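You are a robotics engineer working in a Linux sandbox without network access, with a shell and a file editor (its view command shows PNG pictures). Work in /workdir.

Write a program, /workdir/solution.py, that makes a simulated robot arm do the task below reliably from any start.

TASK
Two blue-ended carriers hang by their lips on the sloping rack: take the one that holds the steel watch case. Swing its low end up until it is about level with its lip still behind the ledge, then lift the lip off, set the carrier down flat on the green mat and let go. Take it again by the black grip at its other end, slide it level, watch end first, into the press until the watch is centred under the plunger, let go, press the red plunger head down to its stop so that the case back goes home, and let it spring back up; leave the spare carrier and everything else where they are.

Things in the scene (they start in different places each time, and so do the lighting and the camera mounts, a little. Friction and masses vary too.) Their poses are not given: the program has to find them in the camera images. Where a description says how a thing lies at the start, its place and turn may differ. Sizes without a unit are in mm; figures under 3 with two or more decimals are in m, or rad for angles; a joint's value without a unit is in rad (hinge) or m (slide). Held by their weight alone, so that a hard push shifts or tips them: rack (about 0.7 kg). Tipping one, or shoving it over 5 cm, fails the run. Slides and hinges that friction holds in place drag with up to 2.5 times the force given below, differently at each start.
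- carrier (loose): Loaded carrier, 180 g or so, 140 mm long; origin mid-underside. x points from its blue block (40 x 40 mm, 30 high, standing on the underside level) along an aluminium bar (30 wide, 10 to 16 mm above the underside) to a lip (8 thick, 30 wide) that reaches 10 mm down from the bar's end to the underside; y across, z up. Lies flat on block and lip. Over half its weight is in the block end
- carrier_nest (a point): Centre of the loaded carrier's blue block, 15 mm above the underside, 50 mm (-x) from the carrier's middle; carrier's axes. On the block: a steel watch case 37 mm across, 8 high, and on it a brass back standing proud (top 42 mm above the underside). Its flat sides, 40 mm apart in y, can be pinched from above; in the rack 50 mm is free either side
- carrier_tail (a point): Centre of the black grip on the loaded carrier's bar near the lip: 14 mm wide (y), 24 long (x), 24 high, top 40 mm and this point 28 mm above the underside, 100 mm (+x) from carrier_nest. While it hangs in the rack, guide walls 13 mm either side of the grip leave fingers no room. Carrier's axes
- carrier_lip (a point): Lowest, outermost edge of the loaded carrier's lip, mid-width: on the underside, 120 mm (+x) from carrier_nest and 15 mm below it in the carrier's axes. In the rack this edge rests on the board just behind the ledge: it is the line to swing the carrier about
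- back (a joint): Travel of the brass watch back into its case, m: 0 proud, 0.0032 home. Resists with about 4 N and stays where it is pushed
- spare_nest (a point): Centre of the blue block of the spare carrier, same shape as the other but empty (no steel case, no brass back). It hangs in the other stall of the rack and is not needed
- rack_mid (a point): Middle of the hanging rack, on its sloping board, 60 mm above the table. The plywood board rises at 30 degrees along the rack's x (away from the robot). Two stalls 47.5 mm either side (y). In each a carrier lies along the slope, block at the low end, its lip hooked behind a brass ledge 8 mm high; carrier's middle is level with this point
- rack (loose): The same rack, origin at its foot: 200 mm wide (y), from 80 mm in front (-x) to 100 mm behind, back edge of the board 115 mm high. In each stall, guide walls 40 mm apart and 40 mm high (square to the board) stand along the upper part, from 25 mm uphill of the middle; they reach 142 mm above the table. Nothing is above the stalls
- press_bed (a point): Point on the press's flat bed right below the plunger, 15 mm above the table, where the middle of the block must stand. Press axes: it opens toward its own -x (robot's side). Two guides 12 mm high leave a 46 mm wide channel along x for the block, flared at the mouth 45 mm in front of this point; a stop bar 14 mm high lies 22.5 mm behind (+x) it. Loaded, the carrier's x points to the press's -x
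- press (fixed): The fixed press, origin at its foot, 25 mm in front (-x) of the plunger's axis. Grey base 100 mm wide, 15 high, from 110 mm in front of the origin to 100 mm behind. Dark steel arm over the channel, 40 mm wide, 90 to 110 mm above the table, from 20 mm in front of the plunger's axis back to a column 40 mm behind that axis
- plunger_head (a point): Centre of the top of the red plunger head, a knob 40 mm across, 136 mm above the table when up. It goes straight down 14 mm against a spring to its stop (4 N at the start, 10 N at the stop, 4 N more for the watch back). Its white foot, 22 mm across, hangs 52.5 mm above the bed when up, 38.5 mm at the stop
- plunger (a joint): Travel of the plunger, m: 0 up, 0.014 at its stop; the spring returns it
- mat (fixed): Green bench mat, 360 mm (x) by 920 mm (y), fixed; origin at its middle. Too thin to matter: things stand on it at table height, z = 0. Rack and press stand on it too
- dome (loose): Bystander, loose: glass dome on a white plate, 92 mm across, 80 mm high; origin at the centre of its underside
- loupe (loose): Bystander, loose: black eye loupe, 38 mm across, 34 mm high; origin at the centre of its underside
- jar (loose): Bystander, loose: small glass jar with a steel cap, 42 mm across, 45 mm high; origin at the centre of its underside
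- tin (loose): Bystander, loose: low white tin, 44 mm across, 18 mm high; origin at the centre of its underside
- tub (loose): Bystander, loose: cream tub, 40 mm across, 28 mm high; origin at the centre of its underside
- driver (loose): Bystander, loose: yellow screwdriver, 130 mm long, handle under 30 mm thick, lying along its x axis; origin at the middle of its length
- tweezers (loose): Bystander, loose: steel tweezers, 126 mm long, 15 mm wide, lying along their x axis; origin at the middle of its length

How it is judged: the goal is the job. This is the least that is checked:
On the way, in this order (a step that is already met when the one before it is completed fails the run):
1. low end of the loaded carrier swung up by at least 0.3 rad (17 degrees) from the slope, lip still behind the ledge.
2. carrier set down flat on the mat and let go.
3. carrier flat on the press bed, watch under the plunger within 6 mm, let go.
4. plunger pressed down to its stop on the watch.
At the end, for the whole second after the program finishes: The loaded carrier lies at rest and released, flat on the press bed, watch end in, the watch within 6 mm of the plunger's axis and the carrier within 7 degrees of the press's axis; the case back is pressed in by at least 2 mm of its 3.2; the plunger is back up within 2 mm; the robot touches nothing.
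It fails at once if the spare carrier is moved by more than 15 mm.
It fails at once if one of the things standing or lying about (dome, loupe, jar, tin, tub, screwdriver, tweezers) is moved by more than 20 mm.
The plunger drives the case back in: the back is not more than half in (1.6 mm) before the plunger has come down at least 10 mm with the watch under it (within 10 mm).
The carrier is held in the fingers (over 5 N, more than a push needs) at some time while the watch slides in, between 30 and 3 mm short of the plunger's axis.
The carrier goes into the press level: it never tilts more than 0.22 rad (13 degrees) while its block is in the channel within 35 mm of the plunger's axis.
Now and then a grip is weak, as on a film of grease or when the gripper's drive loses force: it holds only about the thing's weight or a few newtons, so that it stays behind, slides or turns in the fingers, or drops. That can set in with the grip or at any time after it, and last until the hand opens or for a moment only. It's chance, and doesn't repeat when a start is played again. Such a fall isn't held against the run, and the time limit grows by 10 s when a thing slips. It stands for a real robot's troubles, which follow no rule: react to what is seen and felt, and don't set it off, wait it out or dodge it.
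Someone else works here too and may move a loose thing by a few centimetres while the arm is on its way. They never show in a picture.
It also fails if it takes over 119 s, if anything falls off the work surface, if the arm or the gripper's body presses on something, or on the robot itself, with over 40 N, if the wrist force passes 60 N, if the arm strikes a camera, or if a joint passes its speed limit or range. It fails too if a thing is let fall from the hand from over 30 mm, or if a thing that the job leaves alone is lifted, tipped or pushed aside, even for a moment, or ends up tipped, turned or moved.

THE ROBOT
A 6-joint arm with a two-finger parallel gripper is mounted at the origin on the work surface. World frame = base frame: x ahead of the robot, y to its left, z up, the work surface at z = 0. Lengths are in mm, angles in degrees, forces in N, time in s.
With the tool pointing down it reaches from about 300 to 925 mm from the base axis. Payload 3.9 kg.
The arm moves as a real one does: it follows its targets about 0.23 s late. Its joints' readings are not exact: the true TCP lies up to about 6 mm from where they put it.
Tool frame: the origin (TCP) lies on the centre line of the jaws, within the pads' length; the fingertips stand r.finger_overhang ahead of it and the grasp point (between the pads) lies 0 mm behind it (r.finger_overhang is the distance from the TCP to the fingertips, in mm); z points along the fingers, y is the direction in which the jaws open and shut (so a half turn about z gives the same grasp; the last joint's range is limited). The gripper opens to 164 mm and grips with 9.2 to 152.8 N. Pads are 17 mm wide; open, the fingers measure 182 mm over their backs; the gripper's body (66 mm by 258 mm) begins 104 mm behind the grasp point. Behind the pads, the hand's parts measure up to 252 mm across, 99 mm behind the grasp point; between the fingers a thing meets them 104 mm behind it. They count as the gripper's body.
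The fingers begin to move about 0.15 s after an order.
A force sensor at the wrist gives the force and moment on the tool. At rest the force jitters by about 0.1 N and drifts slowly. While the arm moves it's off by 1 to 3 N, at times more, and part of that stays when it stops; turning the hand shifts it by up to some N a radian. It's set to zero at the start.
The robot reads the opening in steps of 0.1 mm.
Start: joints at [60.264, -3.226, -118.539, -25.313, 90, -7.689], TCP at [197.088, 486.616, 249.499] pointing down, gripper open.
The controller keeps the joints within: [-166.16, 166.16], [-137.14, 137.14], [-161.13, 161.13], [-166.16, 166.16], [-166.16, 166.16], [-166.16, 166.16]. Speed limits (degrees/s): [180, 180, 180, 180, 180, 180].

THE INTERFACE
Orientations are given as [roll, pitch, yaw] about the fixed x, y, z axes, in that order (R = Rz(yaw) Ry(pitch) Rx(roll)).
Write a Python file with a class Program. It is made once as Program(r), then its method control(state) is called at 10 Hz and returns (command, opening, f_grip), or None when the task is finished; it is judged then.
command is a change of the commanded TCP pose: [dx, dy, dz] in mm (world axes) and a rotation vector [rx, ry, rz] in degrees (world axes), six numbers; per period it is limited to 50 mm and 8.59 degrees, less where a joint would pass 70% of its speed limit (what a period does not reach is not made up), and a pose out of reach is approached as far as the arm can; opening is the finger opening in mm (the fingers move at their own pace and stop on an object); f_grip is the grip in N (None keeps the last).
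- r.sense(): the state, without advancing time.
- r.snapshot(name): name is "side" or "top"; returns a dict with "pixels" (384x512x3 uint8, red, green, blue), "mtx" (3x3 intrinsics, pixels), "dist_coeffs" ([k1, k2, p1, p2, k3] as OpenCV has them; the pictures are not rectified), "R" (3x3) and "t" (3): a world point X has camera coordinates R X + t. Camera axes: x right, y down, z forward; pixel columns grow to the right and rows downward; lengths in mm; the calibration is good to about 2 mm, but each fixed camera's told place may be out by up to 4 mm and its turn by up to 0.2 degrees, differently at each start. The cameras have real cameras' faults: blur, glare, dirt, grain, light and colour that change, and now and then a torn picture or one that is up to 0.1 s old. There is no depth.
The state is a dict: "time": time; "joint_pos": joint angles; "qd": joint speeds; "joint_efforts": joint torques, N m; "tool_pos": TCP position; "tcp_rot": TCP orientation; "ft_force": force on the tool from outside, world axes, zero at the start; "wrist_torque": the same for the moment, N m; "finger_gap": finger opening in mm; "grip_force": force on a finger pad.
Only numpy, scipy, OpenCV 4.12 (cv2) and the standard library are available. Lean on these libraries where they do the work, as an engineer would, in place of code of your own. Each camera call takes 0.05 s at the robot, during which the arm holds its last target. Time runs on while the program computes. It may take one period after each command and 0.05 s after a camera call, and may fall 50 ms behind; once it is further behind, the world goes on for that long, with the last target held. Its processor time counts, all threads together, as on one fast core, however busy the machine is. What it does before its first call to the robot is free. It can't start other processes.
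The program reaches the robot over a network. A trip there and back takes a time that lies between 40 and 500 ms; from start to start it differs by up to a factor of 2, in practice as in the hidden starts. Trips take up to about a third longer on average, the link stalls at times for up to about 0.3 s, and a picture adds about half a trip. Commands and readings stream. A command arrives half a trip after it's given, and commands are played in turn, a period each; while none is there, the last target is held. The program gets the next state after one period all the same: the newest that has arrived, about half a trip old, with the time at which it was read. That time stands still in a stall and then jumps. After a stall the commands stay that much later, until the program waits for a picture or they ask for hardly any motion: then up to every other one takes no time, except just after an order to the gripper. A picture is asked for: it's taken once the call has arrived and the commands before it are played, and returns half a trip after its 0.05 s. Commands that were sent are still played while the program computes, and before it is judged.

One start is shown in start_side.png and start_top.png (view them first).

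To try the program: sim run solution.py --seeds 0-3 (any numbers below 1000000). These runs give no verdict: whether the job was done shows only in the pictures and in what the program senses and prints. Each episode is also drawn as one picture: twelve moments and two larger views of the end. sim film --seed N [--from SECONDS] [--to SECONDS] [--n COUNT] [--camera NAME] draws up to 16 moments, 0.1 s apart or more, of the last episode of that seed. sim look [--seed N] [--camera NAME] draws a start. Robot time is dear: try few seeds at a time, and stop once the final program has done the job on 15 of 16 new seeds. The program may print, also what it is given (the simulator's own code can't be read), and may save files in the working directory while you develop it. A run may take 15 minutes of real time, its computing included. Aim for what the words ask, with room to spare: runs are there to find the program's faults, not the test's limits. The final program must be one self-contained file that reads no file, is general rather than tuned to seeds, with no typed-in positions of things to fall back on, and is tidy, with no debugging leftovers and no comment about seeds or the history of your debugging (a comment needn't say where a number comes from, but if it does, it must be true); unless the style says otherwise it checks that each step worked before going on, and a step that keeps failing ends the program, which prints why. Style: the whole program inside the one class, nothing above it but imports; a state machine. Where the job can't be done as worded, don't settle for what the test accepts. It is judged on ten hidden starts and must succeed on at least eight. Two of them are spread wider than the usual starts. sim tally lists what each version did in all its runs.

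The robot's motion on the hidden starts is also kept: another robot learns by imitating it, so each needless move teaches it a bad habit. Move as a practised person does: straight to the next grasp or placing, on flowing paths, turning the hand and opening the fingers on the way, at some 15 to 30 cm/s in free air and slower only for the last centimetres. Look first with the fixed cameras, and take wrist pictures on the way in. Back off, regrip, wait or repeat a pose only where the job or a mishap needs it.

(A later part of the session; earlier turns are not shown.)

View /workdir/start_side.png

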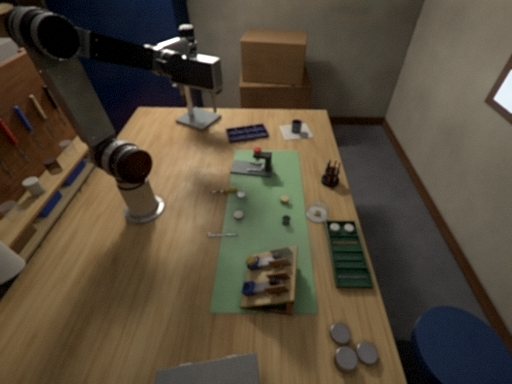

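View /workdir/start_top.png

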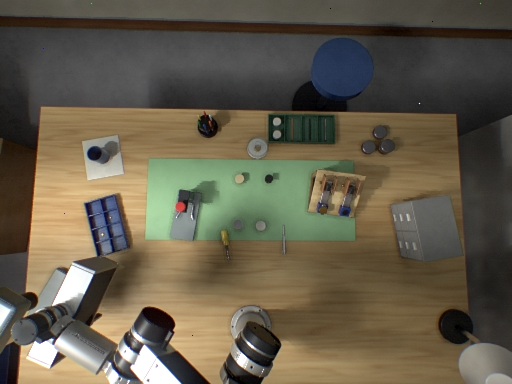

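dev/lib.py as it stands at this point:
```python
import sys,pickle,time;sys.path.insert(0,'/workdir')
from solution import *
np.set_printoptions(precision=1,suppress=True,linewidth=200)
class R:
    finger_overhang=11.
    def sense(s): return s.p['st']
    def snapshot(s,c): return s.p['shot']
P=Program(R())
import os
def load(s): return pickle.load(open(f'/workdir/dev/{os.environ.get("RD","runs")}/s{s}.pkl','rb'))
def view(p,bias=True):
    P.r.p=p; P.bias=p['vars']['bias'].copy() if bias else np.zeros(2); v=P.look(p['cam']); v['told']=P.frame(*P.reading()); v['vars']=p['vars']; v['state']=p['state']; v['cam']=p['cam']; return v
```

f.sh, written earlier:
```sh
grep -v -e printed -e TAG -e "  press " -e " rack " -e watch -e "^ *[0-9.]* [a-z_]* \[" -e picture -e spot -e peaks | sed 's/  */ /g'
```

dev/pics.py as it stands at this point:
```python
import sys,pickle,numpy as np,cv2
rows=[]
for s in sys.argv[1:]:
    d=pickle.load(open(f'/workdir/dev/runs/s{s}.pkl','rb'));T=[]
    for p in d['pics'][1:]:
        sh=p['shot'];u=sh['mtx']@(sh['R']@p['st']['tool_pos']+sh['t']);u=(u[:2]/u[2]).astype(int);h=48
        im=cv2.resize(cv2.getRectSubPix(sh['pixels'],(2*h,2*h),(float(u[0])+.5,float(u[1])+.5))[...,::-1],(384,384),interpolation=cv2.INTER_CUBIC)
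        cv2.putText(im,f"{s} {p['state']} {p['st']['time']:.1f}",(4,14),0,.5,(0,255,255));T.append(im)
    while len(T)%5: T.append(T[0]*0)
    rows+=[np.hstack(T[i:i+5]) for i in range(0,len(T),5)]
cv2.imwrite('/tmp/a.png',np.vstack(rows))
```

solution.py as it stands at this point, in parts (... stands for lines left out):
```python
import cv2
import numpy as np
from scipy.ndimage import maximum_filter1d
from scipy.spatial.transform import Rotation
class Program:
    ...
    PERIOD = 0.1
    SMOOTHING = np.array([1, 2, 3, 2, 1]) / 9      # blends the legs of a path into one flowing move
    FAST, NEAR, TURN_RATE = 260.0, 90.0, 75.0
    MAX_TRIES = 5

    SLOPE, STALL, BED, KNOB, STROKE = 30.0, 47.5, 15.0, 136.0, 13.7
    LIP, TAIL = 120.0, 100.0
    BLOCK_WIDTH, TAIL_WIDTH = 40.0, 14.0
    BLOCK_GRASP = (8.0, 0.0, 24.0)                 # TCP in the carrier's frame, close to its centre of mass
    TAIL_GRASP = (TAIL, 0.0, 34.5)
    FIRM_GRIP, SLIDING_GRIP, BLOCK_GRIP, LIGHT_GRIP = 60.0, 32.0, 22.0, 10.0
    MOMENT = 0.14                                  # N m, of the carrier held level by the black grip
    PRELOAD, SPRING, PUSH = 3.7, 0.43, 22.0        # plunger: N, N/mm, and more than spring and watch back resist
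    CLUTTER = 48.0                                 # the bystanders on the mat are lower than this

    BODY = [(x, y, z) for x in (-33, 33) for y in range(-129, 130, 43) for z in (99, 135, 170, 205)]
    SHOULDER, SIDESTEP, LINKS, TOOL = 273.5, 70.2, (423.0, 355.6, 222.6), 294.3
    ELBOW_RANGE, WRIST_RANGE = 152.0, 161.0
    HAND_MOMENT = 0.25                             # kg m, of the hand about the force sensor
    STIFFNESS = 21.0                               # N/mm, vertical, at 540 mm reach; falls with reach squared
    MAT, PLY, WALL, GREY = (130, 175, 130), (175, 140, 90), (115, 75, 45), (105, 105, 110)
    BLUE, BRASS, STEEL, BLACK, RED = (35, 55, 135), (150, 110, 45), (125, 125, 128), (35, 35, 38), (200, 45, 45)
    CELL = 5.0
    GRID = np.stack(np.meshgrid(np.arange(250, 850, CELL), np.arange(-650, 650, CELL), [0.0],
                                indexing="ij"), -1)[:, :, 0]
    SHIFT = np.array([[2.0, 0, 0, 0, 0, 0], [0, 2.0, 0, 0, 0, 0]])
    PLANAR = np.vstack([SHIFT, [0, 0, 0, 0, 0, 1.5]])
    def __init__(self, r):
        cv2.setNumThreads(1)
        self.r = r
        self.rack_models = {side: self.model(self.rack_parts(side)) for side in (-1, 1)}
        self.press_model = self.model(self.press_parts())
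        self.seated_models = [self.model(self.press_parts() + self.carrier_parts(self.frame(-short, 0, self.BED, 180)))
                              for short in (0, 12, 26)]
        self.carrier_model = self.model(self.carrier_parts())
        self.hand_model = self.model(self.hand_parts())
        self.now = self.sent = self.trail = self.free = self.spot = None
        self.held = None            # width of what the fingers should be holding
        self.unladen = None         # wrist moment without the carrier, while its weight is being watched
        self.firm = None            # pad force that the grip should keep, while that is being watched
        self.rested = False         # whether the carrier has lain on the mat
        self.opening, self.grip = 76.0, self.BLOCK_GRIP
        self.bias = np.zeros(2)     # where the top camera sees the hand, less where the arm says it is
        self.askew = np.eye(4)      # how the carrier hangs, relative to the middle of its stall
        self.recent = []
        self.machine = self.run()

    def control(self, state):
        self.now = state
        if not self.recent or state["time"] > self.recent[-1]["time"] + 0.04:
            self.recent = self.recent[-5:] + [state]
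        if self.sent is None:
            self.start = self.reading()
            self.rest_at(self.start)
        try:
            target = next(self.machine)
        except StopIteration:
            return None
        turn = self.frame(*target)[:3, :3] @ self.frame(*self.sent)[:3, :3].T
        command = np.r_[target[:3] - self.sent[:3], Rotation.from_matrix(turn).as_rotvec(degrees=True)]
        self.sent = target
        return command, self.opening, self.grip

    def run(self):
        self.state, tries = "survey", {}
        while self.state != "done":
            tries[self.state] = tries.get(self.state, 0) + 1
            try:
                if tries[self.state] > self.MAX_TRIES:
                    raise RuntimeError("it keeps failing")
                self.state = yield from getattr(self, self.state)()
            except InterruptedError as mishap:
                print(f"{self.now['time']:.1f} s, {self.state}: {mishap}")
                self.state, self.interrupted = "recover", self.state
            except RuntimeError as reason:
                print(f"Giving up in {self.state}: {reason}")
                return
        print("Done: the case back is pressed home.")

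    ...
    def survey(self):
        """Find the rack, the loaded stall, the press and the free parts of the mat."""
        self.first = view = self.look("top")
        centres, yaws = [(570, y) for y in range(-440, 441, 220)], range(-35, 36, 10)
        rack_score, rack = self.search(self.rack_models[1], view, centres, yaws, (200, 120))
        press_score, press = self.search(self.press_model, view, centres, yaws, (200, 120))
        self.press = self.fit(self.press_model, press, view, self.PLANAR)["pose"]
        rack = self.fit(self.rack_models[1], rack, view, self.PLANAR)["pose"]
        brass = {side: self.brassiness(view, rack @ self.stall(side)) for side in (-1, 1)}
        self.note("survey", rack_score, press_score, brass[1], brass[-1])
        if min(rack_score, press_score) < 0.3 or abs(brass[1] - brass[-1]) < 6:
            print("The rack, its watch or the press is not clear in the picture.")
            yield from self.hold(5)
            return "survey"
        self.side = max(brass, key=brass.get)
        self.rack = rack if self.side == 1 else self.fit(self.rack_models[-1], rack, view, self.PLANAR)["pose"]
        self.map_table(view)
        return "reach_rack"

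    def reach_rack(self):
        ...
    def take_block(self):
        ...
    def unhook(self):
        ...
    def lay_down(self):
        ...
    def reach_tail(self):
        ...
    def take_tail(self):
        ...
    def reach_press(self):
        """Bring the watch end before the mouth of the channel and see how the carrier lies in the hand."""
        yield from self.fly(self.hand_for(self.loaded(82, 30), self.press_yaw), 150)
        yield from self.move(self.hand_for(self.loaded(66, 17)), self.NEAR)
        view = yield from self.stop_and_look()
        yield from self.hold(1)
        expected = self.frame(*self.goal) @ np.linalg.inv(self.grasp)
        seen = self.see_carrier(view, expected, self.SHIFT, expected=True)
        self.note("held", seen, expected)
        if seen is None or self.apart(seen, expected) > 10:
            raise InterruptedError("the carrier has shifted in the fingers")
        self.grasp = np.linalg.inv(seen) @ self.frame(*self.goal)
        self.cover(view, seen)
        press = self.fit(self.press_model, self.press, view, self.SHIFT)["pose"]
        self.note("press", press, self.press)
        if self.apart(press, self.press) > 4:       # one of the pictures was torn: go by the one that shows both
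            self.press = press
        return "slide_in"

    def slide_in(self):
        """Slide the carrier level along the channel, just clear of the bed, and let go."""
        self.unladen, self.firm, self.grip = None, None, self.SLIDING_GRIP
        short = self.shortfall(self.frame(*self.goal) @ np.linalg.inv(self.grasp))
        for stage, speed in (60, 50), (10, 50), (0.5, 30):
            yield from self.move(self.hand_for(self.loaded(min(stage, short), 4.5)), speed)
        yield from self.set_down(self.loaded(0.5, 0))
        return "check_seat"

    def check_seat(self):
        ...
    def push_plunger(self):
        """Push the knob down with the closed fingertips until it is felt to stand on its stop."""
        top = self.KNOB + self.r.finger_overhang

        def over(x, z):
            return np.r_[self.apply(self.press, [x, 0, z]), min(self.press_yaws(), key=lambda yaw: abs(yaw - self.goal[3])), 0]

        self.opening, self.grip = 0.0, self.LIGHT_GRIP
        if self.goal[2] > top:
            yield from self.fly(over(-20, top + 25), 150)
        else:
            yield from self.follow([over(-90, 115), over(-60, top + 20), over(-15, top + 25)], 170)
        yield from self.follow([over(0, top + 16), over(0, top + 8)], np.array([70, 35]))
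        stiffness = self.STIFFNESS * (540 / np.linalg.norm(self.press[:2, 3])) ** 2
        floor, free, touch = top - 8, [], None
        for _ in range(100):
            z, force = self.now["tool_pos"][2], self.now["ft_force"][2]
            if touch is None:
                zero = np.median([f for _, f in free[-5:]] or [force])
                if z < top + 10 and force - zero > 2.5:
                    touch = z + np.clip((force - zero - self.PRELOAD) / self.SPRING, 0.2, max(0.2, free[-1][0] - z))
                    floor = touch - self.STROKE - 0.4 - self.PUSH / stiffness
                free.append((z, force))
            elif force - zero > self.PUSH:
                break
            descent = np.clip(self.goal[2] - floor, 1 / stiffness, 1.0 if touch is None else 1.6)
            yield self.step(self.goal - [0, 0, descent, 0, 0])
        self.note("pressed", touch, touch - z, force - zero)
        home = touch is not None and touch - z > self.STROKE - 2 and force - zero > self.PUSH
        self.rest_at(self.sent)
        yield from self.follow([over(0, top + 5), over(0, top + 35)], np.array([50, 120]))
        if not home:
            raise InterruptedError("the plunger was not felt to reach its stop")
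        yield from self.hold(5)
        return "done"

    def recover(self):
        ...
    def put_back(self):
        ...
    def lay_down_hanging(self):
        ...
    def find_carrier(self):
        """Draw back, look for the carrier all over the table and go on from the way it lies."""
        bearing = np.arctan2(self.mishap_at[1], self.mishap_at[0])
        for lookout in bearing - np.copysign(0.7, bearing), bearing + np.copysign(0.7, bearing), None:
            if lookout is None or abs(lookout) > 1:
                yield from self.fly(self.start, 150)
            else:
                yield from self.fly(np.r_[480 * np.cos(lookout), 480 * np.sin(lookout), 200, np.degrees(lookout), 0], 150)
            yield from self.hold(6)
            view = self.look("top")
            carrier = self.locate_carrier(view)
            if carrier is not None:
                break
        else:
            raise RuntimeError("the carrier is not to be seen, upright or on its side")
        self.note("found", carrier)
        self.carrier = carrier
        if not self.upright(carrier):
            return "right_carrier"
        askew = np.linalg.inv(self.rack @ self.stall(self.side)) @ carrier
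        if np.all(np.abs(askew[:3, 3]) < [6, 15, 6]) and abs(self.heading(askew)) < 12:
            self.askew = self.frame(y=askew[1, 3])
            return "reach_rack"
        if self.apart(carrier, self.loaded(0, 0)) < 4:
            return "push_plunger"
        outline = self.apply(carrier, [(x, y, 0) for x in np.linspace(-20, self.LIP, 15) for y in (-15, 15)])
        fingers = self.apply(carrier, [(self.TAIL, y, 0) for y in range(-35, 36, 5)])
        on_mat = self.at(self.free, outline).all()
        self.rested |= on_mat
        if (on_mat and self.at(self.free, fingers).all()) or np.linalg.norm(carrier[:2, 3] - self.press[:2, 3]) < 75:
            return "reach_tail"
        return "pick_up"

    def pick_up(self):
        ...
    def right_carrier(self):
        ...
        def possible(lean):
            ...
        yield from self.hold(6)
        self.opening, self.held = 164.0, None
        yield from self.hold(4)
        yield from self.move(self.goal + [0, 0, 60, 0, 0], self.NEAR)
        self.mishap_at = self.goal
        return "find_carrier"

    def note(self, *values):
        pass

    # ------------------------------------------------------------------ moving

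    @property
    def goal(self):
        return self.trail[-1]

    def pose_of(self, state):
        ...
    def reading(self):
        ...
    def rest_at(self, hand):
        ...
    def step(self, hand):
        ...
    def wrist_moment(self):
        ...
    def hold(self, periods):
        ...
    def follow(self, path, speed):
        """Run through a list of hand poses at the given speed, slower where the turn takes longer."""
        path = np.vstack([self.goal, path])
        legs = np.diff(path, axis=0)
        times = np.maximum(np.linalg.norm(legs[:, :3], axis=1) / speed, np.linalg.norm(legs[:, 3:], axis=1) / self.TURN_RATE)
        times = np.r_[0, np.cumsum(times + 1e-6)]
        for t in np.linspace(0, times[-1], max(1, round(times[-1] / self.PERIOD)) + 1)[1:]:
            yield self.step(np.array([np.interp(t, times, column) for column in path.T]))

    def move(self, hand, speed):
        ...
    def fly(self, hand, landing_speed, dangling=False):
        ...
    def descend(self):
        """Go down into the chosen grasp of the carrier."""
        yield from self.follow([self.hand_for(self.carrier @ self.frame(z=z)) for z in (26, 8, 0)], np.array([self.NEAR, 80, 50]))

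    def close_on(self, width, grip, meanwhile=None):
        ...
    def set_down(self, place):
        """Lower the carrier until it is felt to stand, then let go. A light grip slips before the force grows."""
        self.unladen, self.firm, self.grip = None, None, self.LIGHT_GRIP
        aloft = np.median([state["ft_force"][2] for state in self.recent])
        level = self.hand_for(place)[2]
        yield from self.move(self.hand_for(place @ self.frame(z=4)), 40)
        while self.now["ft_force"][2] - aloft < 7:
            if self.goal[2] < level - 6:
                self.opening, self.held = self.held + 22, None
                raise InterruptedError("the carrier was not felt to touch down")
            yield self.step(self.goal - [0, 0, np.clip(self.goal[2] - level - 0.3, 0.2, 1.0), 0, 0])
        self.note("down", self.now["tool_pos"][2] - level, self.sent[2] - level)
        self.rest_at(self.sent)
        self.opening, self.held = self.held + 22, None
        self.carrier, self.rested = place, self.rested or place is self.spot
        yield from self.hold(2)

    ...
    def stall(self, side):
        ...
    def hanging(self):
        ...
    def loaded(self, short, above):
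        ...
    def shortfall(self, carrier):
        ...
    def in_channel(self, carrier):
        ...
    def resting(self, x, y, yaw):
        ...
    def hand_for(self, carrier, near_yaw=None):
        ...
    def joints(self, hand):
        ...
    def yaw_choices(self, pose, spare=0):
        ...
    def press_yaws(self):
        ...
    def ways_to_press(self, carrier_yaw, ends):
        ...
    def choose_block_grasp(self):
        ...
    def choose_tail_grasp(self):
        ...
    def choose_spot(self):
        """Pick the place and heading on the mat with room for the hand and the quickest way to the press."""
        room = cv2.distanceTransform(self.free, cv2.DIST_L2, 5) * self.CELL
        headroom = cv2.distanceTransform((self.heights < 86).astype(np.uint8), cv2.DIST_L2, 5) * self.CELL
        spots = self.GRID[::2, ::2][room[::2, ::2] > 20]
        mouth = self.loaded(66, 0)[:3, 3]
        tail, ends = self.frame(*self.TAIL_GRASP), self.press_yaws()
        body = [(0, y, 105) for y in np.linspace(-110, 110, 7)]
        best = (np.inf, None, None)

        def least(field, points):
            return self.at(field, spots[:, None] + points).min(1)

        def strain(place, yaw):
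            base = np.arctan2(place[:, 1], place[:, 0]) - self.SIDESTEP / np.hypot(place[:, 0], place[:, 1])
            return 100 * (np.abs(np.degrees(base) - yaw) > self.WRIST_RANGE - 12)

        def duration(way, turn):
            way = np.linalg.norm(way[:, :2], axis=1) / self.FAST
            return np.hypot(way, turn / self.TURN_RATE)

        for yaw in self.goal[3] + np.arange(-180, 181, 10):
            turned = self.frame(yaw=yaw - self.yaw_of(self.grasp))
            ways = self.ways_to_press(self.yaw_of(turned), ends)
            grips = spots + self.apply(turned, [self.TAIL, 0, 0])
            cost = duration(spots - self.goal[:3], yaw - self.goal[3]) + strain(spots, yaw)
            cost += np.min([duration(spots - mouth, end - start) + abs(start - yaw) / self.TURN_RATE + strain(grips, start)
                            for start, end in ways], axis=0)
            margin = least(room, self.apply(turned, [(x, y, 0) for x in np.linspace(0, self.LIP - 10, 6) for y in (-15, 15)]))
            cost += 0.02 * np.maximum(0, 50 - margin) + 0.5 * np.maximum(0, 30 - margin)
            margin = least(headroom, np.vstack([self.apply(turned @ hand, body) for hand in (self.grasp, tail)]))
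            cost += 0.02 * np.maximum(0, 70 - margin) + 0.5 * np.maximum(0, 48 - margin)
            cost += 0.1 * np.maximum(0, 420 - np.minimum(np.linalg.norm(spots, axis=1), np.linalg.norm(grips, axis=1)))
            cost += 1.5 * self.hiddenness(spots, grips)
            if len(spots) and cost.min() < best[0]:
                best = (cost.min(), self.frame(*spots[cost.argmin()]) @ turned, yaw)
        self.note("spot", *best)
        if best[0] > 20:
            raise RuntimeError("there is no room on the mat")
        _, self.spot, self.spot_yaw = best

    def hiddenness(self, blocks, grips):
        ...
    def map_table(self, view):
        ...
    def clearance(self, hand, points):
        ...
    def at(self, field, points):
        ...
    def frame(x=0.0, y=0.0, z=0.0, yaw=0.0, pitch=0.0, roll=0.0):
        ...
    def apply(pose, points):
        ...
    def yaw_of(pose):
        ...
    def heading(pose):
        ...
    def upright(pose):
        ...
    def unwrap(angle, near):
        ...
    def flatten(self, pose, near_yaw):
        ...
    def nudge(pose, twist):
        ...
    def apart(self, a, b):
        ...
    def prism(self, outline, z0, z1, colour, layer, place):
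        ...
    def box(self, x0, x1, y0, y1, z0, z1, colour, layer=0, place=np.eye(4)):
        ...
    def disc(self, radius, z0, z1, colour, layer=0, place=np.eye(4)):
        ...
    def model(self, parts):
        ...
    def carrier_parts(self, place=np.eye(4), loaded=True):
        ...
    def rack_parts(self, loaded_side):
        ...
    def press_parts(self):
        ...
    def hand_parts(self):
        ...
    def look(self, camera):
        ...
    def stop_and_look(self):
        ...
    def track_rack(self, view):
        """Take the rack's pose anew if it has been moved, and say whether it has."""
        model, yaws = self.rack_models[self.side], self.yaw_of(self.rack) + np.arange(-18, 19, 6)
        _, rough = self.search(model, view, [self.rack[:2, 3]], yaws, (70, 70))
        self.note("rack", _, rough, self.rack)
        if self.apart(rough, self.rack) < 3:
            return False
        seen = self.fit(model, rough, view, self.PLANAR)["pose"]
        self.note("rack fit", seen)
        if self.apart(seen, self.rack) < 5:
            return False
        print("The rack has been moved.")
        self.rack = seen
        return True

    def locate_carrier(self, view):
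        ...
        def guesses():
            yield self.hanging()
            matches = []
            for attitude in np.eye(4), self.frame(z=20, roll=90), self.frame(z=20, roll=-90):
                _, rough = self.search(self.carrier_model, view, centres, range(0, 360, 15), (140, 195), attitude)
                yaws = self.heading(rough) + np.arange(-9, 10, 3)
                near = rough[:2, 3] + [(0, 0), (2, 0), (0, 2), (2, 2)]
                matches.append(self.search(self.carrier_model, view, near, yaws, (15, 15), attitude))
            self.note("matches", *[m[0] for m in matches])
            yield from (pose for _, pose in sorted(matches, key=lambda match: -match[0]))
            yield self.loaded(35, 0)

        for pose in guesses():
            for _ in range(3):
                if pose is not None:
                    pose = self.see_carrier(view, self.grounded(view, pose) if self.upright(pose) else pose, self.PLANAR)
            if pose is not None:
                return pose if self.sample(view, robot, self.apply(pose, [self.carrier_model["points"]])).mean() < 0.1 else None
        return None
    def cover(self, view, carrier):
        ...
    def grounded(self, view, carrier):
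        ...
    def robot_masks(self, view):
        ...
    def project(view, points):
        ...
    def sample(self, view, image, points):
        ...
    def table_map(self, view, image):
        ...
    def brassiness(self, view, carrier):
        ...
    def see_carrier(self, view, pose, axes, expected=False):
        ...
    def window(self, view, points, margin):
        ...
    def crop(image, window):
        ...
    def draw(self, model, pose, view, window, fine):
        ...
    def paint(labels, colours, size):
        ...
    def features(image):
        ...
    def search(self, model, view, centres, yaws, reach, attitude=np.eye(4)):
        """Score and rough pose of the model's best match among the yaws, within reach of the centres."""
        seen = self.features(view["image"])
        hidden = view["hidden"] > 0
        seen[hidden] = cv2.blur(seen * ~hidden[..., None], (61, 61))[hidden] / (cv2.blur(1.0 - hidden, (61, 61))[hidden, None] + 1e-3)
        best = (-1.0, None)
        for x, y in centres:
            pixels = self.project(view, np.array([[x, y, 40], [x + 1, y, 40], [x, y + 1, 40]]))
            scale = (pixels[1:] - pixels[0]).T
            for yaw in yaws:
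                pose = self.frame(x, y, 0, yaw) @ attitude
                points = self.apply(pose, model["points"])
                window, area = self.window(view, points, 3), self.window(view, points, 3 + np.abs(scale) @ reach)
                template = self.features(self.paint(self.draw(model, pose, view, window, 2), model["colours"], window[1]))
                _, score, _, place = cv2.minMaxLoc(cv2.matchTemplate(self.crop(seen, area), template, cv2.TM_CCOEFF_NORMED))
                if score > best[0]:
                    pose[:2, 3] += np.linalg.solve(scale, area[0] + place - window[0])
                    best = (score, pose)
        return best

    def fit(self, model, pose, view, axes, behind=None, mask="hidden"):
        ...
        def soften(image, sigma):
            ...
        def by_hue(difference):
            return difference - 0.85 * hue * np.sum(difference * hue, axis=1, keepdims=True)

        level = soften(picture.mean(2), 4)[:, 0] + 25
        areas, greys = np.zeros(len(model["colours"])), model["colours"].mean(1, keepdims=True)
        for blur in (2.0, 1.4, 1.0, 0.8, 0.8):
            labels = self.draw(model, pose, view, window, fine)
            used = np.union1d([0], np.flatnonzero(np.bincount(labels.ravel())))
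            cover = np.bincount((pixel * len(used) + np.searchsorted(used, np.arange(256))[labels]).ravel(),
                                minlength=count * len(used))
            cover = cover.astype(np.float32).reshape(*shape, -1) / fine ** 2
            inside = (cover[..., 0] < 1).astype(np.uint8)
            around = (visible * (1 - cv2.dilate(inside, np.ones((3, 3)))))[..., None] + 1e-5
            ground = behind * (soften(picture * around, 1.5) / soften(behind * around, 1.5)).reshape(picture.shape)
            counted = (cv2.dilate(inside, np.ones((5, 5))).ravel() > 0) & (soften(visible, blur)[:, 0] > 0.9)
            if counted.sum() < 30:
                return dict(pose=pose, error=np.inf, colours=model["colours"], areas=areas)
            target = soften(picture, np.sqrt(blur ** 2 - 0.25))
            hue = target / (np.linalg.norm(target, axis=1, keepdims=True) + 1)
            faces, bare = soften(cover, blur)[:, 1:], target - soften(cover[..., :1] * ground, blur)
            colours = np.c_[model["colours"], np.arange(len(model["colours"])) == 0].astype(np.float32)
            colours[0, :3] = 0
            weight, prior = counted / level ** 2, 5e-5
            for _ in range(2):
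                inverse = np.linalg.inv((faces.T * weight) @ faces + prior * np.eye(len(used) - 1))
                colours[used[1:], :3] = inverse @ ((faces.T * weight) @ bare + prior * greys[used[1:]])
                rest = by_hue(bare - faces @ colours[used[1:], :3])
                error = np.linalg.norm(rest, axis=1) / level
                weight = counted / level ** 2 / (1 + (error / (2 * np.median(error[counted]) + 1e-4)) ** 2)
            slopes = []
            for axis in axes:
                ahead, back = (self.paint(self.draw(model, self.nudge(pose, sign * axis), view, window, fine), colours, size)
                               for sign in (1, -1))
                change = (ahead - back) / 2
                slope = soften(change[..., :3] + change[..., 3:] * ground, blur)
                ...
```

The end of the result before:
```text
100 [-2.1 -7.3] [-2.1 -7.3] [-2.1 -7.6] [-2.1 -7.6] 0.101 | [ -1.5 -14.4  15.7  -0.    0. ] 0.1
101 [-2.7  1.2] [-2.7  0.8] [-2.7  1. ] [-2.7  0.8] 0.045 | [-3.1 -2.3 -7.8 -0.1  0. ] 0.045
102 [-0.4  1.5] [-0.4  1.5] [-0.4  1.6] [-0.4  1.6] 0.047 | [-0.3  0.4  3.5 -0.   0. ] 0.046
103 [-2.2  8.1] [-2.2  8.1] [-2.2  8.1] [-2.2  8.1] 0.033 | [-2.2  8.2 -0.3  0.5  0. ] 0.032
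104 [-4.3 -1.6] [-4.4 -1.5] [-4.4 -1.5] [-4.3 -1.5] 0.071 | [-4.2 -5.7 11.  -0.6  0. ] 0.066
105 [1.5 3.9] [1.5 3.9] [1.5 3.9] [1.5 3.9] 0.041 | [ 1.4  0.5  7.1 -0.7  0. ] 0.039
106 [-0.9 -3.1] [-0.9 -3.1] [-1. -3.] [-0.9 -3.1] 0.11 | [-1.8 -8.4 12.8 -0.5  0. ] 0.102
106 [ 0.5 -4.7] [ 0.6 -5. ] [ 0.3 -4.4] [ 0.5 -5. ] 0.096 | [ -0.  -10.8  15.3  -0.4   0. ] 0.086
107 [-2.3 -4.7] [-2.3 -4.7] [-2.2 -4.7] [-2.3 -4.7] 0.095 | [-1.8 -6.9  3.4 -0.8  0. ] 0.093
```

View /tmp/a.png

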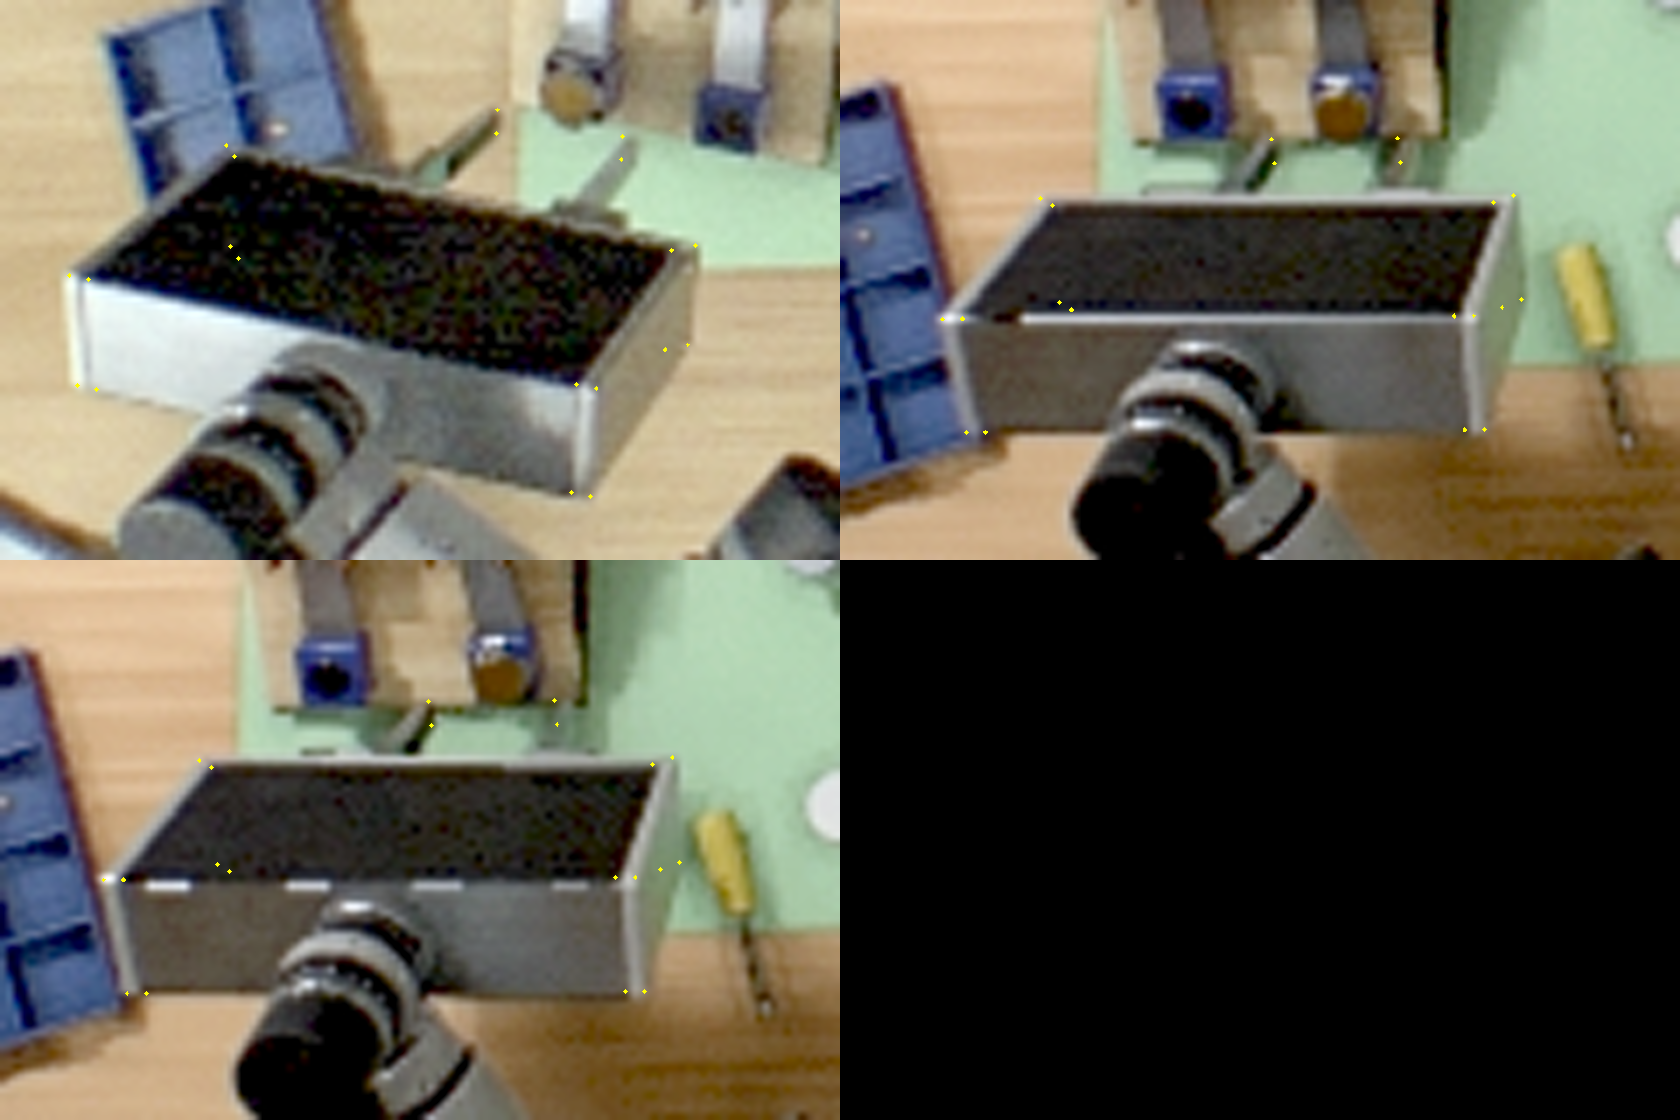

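```bash
cd /workdir && cat > dev/t16.py <<'E'
import sys;sys.path.insert(0,'/workdir/dev')
from lib import *
V=[]
for s in range(100,108):
    d=load(s); f=view(d['pics'][0],False)
    V+=[(s,f,view(p,False)) for p in d['pics'][1:] if p['cam']=='top' and p['state']!='find_carrier']
def mk(w=127.5,c=118,top=237,t=32,low=112,pz=120,cap=True):
    parts=[P.box(-t,t,-w,w,low,top,P.STEEL)]+[P.box(x-.1,x+.1,-c,c,pz,top,P.BLACK) for x in(-t,t)]
    if cap: parts.append(P.box(-t,t,-c,c,top,top+.1,P.GREY))
    return P.model(parts)
def ev(m):
    R=[]
    for s,f,v in V:
        g=P.fit(m,v['told'],v,P.SHIFT,behind=f,mask='arm'); R.append(np.r_[(g['pose']-v['told'])[:2,3],g['error']*100])
    return np.array(R)
a,b=ev(mk(cap=False)),ev(mk())
for (s,f,v),x,y in zip(V,a,b): print(s,v['state'],x,y)
print(np.log(a[:,2]).mean().round(3),np.log(b[:,2]).mean().round(3))
for k,vals in dict(w=(126,129,130.5),c=(116,120,122),top=(234,240,243),t=(31,33),low=(106,109,115),pz=(117,123)).items():
    print(k,[(x,round(float(np.log(ev(mk(**{k:x}))[:,2]).mean()),3)) for x in vals])
E
python3 dev/t16.py
```

```text
100 reach_rack [-2.1 -7.3 10.1] [-1.9 -7.6  9.6]
100 reach_tail [-1.5 -6.3  3.4] [-1.  -6.6  3. ]
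100 reach_tail [-2.2 -7.4  3.4] [-1.7 -7.5  3.1]
100 reach_press [-5.3 -6.   4.5] [-5.1 -6.9  4.5]
101 reach_rack [-2.7  1.2  4.5] [-2.4  0.9  4.1]
101 reach_tail [-0.4 -2.7  2.5] [ 0.5 -2.7  2.4]
101 reach_press [-0.6 -2.5  6.6] [-0.6 -3.1  6.5]
102 reach_rack [-0.4  1.5  4.7] [-0.4  1.6  4.3]
102 reach_tail [3.5 2.6 1.5] [4.4 2.3 1.5]
102 reach_press [-0.8  1.2  5.1] [-0.4  1.1  4.9]
103 reach_rack [-2.2  8.1  3.3] [-2.2  7.8  3.3]
103 reach_tail [1.8 3.  3.8] [2.  3.1 3.6]
103 reach_press [-0.8  6.2  6. ] [0.  6.2 6.3]
104 reach_rack [-4.3 -1.6  7.1] [-4.2 -1.4  6.6]
104 reach_tail [-3.8 -0.6  2.5] [-2.5 -0.6  2.4]
104 reach_tail [-4.1 -0.9  2.9] [-3.1 -0.3  3.1]
104 reach_press [-5.3 -0.5  5.1] [-4.4 -1.3  5.3]
105 reach_rack [1.5 3.9 4.1] [1.5 3.9 3.8]
105 reach_tail [1.8 3.9 2.1] [3.2 4.6 2. ]
105 reach_press [-1.   2.9  4.9] [-0.1  2.4  4.9]
106 reach_rack [-0.9 -3.1 11. ] [-1.4 -2.5  9.6]
106 reach_rack [ 0.5 -4.7  9.8] [ 0.7 -4.7  9.1]
106 reach_tail [-0.5 -3.1  3.5] [ 0.6 -3.5  3.6]
106 reach_tail [-1.6 -3.8  3.2] [-1.6 -4.2  3.1]
106 reach_press [-5.4 -2.3  3.7] [-4.5 -2.7  4.1]
107 reach_rack [-2.3 -4.7  9.5] [-2.3 -4.9  9.3]
107 reach_tail [-2.5 -5.1  2.4] [-1.  -5.1  2.3]
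107 reach_press [-4.2 -5.1  4.6] [-3.7 -5.5  4.7]
1.458 1.43
w [(126, 1.439), (129, 1.433), (130.5, 1.453)]
c [(116, 1.448), (120, 1.417), (122, 1.426)]
top [(234, 1.438), (240, 1.427), (243, 1.436)]
t [(31, 1.416), (33, 1.491)]
low [(106, 1.424), (109, 1.425), (115, 1.435)]
pz [(117, 1.433), (123, 1.428)]
```

```bash
cd /workdir && cat > dev/t17.py <<'E'
import sys;sys.path.insert(0,'/workdir/dev')
from lib import *
T=[]
for rd,seeds in (('runs1',range(1,9)),('runs',range(100,108))):
  os.environ['RD']=rd
  for s in seeds:
    d=load(s); pics=[p for p in d['pics'] if p['cam']=='top']
    a=view(pics[0]); b=view(pics[-1])
    g=lambda v:np.clip(v['image'].mean(2),0,255)
    im=np.dstack([g(a),g(b),g(b)]); im[b['hidden']>0]=g(a)[b['hidden']>0][:,None]*.6
    im=im[70:260,20:500].astype(np.uint8).copy()
    cv2.putText(im,str(s),(4,14),0,.5,(0,255,255));T.append(im)
cv2.imwrite('/tmp/a.png',np.vstack([np.hstack(T[i:i+4]) for i in range(0,16,4)]))
E
python3 dev/t17.py; grep -h " down " dev/all.txt | awk '{printf "%s/%s ",$2,$3}'; echo; grep -h " seat " dev/all.txt | tail -16
```

View /tmp/a.png

```text
-0.0166/-2.2 1.07/-1.9 0.506/-2.6 0.861/-2.6 0.776/-2.4 0.371/-2.6 1.87/-2.2 0.933/-2.4 2.43/-2.4 0.502/-3 0.783/-2.4 0.483/-2.6 -0.223/-2.8 1.32/-2.6 0.122/-2.8 0.488/-2.4 0.985/-2.4 0.983/-2.6 1.33/-1.7 2.49/-1.3 0.222/-1.7 3.97/-1.3 0.732/-1.7 0.365/-2.3 0.767/-2.1 3.3/-1.5 0.56/-2.3 2.96/-1.1 3.57/-0.9 1.29/-1.5 0.516/-2.3 -0.441/-5.7 1.73/-0.9 13.6/1.19 1.14/-1.5 0.0612/-2.3 0.798/-1.5 1.16/-1.5 0.79/-1.7 1.13/-1.3 0.524/-1.7 0.494/-1.9 0.578/-1.9 0.799/-1.5 0.512/-2.1 2.09/-0.9 1.75/-0.9 1.1/-1.5 1.32/-1.5 0.597/-1.7 
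        seat 1 1.05 1.07
        seat 1 1.31 1.31
        seat 1 1.09 1.07
        seat 1 1.2 1.22
        seat 1 1.06 1.12
        seat 1 1.18 1.25
        seat 1 1.24 1.2
        seat 1 1.08 1.06
        seat 1 1.22 1.27
        seat 1 1.07 1.05
        seat 1 1.27 1.16
        seat 1 1.21 1.11
        seat 1 1.05 1.11
        seat 1 1.27 1.28
```

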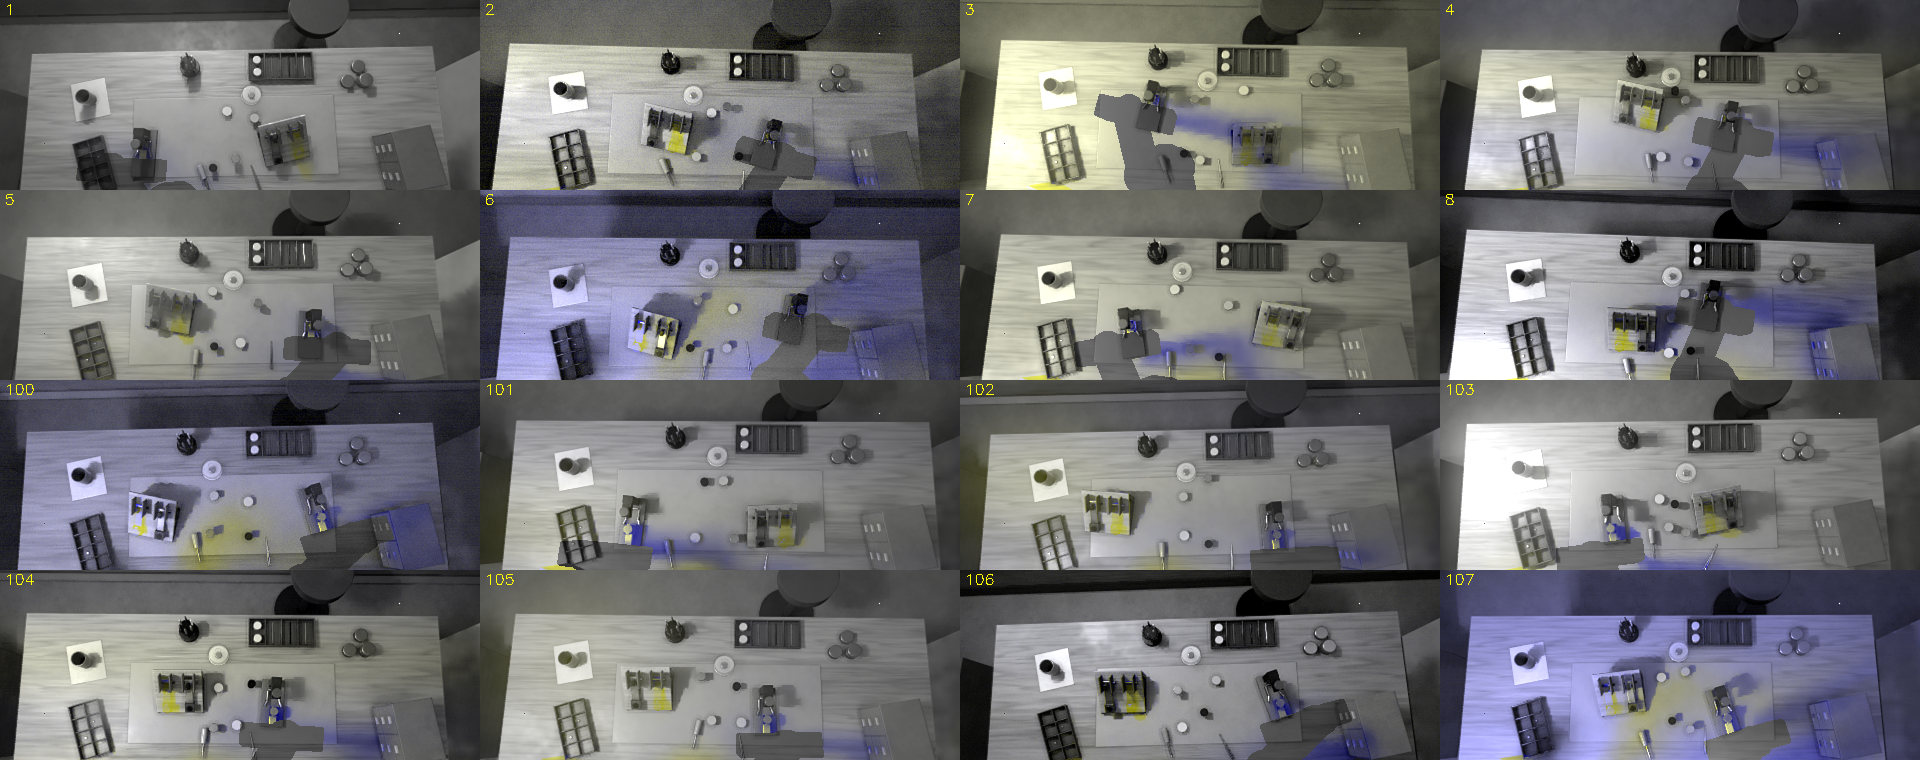

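```bash
cd /workdir && cp solution.py dev/v2.py && python3 - <<'E'
import re
s=open('solution.py').read()
def rep(a,b,n=1):
    global s
    assert s.count(a)==n,(a,s.count(a))
    s=s.replace(a,b)
s=re.sub(r'\n *self\.note\(.*','',s)
rep('''    def note(self, *values):
        pass

''','')
rep('''    FIRM_GRIP, SLIDING_GRIP, BLOCK_GRIP, LIGHT_GRIP = 60.0, 32.0, 22.0, 10.0''','''    FIRM_GRIP, BLOCK_GRIP, SLIDING_GRIP, LIGHT_GRIP = 60.0, 22.0, 16.0, 10.0''')
rep('''        self.now = self.sent = self.trail = self.free = self.spot = None
''','''        self.state, self.interrupted = "survey", None
        self.now, self.recent = None, []                                # the robot's readings
        self.start = self.sent = self.trail = self.mishap_at = None     # hand poses
        self.rack = self.press = self.carrier = self.spot = None        # poses in the top camera's frame
        self.first = self.free = self.heights = self.skyline = None     # the first view and the table's maps
        self.spot_yaw = self.press_yaw = None                           # the hand's yaws at those places
        self.side = None            # the loaded stall: 1 left, -1 right
        self.grasp = None           # the hand's pose in the carrier's frame
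''')
rep('''        self.recent = []
        self.machine''','''        self.machine''')
rep('''        self.state, tries = "survey", {}
''','''        tries = {}
''')
rep("range(-35, 36, 10)","range(-45, 46, 10)")
rep('''        """Slide the carrier level along the channel, just clear of the bed, and let go."""
        self.unladen, self.firm, self.grip = None, None, self.SLIDING_GRIP
        short = self.shortfall(self.frame(*self.goal) @ np.linalg.inv(self.grasp))
        for stage, speed in (60, 50), (10, 50), (0.5, 30):
            yield from self.move(self.hand_for(self.loaded(min(stage, short), 4.5)), speed)
''','''        """Slide the carrier level along the channel, in a grip that gives if it jams, and let go."""
        self.unladen, self.firm = None, None
        short = self.shortfall(self.frame(*self.goal) @ np.linalg.inv(self.grasp))
        for stage, speed in (60, 50), (10, 50), (0.5, 30):
            yield from self.move(self.hand_for(self.loaded(min(stage, short), 4.5)), speed)
            self.grip = self.SLIDING_GRIP
''')
rep('''            self.askew = self.frame(y=askew[1, 3])
''','''            turn = -np.degrees(np.arcsin(askew[1, 3] / self.TAIL))      # the guide walls keep the tail in the middle
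            self.askew = self.frame(self.TAIL, yaw=turn) @ self.frame(-self.TAIL)
''')
rep('''        while self.now["ft_force"][2] - aloft < 7:
            if self.goal[2] < level - 6:
                self.opening, self.held = self.held + 22, None
                raise InterruptedError("the carrier was not felt to touch down")
''','''        while self.now["ft_force"][2] - aloft < 7 and self.goal[2] > level - 6:
''')
rep('''        """Lower the carrier until it is felt to stand, then let go. A light grip slips before the force grows."""''',
'''        """Lower the carrier until it is felt to stand or the fingers slide down it, then let go.

        The light grip slips before the force can grow. The next state sees whether the carrier lies right.
        """''')
rep('''            return np.r_[self.apply(self.press, [x, 0, z]), min(self.press_yaws(), key=lambda yaw: abs(yaw - self.goal[3])), 0]
''','''            return np.r_[self.apply(self.press, [x, 0, z]), yaw, 0]
''')
rep('''        top = self.KNOB + self.r.finger_overhang
''','''        top = self.KNOB + self.r.finger_overhang
        yaw = min(self.press_yaws(), key=lambda yaw: abs(yaw - self.goal[3]))
''')
rep('''                yield from self.fly(np.r_[480 * np.cos(lookout), 480 * np.sin(lookout), 200, np.degrees(lookout), 0], 150)
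''','''                aside = np.r_[480 * np.cos(lookout), 480 * np.sin(lookout), 200, np.degrees(lookout), 0]
                yield from self.fly(aside, 150)
''')
rep('''        times = np.maximum(np.linalg.norm(legs[:, :3], axis=1) / speed, np.linalg.norm(legs[:, 3:], axis=1) / self.TURN_RATE)
        times = np.r_[0, np.cumsum(times + 1e-6)]
''','''        lengths, turns = np.linalg.norm(legs[:, :3], axis=1), np.linalg.norm(legs[:, 3:], axis=1)
        times = np.r_[0, np.cumsum(np.maximum(lengths / speed, turns / self.TURN_RATE) + 1e-6)]
''')
rep('''        yield from self.follow([self.hand_for(self.carrier @ self.frame(z=z)) for z in (26, 8, 0)], np.array([self.NEAR, 80, 50]))
''','''        path = [self.hand_for(self.carrier @ self.frame(z=z)) for z in (26, 8, 0)]
        yield from self.follow(path, np.array([self.NEAR, 80, 50]))
''')
rep('''            cost += np.min([duration(spots - mouth, end - start) + abs(start - yaw) / self.TURN_RATE + strain(grips, start)
                            for start, end in ways], axis=0)
            margin = least(room, self.apply(turned, [(x, y, 0) for x in np.linspace(0, self.LIP - 10, 6) for y in (-15, 15)]))
''','''            cost += np.min([abs(start - yaw) / self.TURN_RATE + strain(grips, start)
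                            + duration(spots - mouth, end - start) for start, end in ways], axis=0)
            margin = least(room, self.apply(turned, footprint))
''')
rep('''        body = [(0, y, 105) for y in np.linspace(-110, 110, 7)]
''','''        footprint = [(x, y, 0) for x in np.linspace(0, self.LIP - 10, 6) for y in (-15, 15)]
        body = [(0, y, 105) for y in np.linspace(-110, 110, 7)]
''')
rep('''        _, rough = self.search(model, view, [self.rack[:2, 3]], yaws, (70, 70))''','''        _, rough = self.search(model, view, [self.rack[:2, 3]], yaws, (70, 70))''')
rep('''                return pose if self.sample(view, robot, self.apply(pose, [self.carrier_model["points"]])).mean() < 0.1 else None
''','''                covered = self.sample(view, robot, self.apply(pose, [self.carrier_model["points"]])).mean()
                return pose if covered < 0.1 else None
''')
rep('''                    pose = self.see_carrier(view, self.grounded(view, pose) if self.upright(pose) else pose, self.PLANAR)
''','''                    guess = self.grounded(view, pose) if self.upright(pose) else pose
                    pose = self.see_carrier(view, guess, self.PLANAR)
''')
rep('''        seen[hidden] = cv2.blur(seen * ~hidden[..., None], (61, 61))[hidden] / (cv2.blur(1.0 - hidden, (61, 61))[hidden, None] + 1e-3)
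''','''        share = cv2.blur(1.0 - hidden, (61, 61))[hidden, None] + 1e-3
        seen[hidden] = cv2.blur(seen * ~hidden[..., None], (61, 61))[hidden] / share
''')
rep('''                template = self.features(self.paint(self.draw(model, pose, view, window, 2), model["colours"], window[1]))
                _, score, _, place = cv2.minMaxLoc(cv2.matchTemplate(self.crop(seen, area), template, cv2.TM_CCOEFF_NORMED))
''','''                rendering = self.paint(self.draw(model, pose, view, window, 2), model["colours"], window[1])
                match = cv2.matchTemplate(self.crop(seen, area), self.features(rendering), cv2.TM_CCOEFF_NORMED)
                _, score, _, place = cv2.minMaxLoc(match)
''')
rep('''                ahead, back = (self.paint(self.draw(model, self.nudge(pose, sign * axis), view, window, fine), colours, size)
                               for sign in (1, -1))
                change = (ahead - back) / 2
''','''                ahead, back = (self.draw(model, self.nudge(pose, sign * axis), view, window, fine) for sign in (1, -1))
                change = (self.paint(ahead, colours, size) - self.paint(back, colours, size)) / 2
''')
rep('''        if self.apart(press, self.press) > 4:       # one of the pictures was torn: go by the one that shows both''','''        if self.apart(press, self.press) > 4:       # if the pictures disagree, go by the one that shows both things''')
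open('solution.py','w').write(s)
E
awk 'length>120{print FILENAME":"FNR": "length}' solution.py; python3 -m pyflakes solution.py; grep -n "note" solution.py; cat dev/dry.py; head -30 dev/t12.py; grep -n -A12 "def fit" solution.py
```

```text
# offline: plan on the stored start pictures, draw the maps
import sys,pickle,time;sys.path.insert(0,'/workdir')
from solution import *
np.set_printoptions(precision=1,suppress=True,linewidth=200)
T=[]
for s in range(12):
    d=pickle.load(open(f'/workdir/dev/start/s{s}.pkl','rb'))
    class R:
        finger_overhang=11.
        def sense(_): return d['st']
        def snapshot(_,c): return d[c]
    p=Program(R()); p.now=d['st']; p.rest_at(p.reading()); t=time.process_time()
    list(p.survey()); t1=time.process_time(); yaw=p.choose_block_grasp(); h=p.hand_for(p.hanging(),yaw); p.rest_at(h)
    p.note=lambda *v:print('cost %.1f'%v[1],end=' ');p.choose_spot(); t2=time.process_time(); p.carrier=p.spot; p.rest_at(p.hand_for(p.spot,p.spot_yaw)); y3=p.choose_tail_grasp()
    print(s,p.side,h,np.array(p.joints(h)),p.goal,'%.0f %.0f'%(y3,p.press_yaw),'%.2f %.2f'%(t1-t,t2-t1))
    im=np.clip(p.table_map(p.first,p.first['image']),0,255).astype(np.uint8); im[p.free==0]//=2; im=cv2.resize(im,None,fx=2.4,fy=2.4)
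    for pts,col in(([(-20,-20,0),(120,-15,0),(120,15,0),(-20,20,0)],(255,255,255)),([(-20,-20,0),(20,-20,0),(20,20,0),(-20,20,0)],(0,0,255))):
        q=(p.apply(p.spot,pts)[:,:2]-p.GRID[0,0,:2])/5*2.4; cv2.polylines(im,[q[:,::-1].astype(np.int32)],True,col)
    T.append(im[::-1,::-1,::-1])
cv2.imwrite('/tmp/a.png',np.vstack([np.hstack(T[i*3:i*3+3]) for i in range(4)]))
from lib import *
np.set_printoptions(precision=2)
P.note=lambda *a: print('      ',*[np.round(x,2) if np.isscalar(x) and not isinstance(x,str) else x for x in a]) if a[0] in('watch','matches') else None
for s,k in [tuple(map(int,a.split(':'))) for a in sys.argv[1:]]:
    d=load(s)['pics'];P.first=view(d[0]);v=view(d[k])
    for n in('rack','press'): setattr(P,n,d[1]['vars'][n])
    P.side=int(d[1]['vars']['side']);t=time.process_time();c=P.locate_carrier(v)
    print(s,k,None if c is None else np.r_[c[:3,3],Rotation.from_matrix(c[:3,:3]).as_euler('xyz',degrees=True)],time.process_time()-t)
1004:    def fit(self, model, pose, view, axes, behind=None, mask="hidden"):
1005-        """Refine a pose along the given twists, coarse to fine, until its rendering matches the picture.
1006-
1007-        The faces' colours are solved for as well, and differences of brightness count for less than
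1008-        those of hue, so that light and shadows hardly matter. behind is an earlier view of the background.
1009-        """
1010-        fine = 3
1011-        window = self.window(view, self.apply(pose, model["points"]), 9)
1012-        size, picture = window[1], self.crop(view["image"], window)
1013-        shape, count = picture.shape[:2], size.prod()
1014-        visible = 1 - self.crop(view[mask], window).astype(np.float32)
1015-        behind = np.ones_like(picture) if behind is None else self.crop(behind["image"], window) + 10
1016-        pixel = np.arange(count).reshape(shape).repeat(fine, 0).repeat(fine, 1)
```

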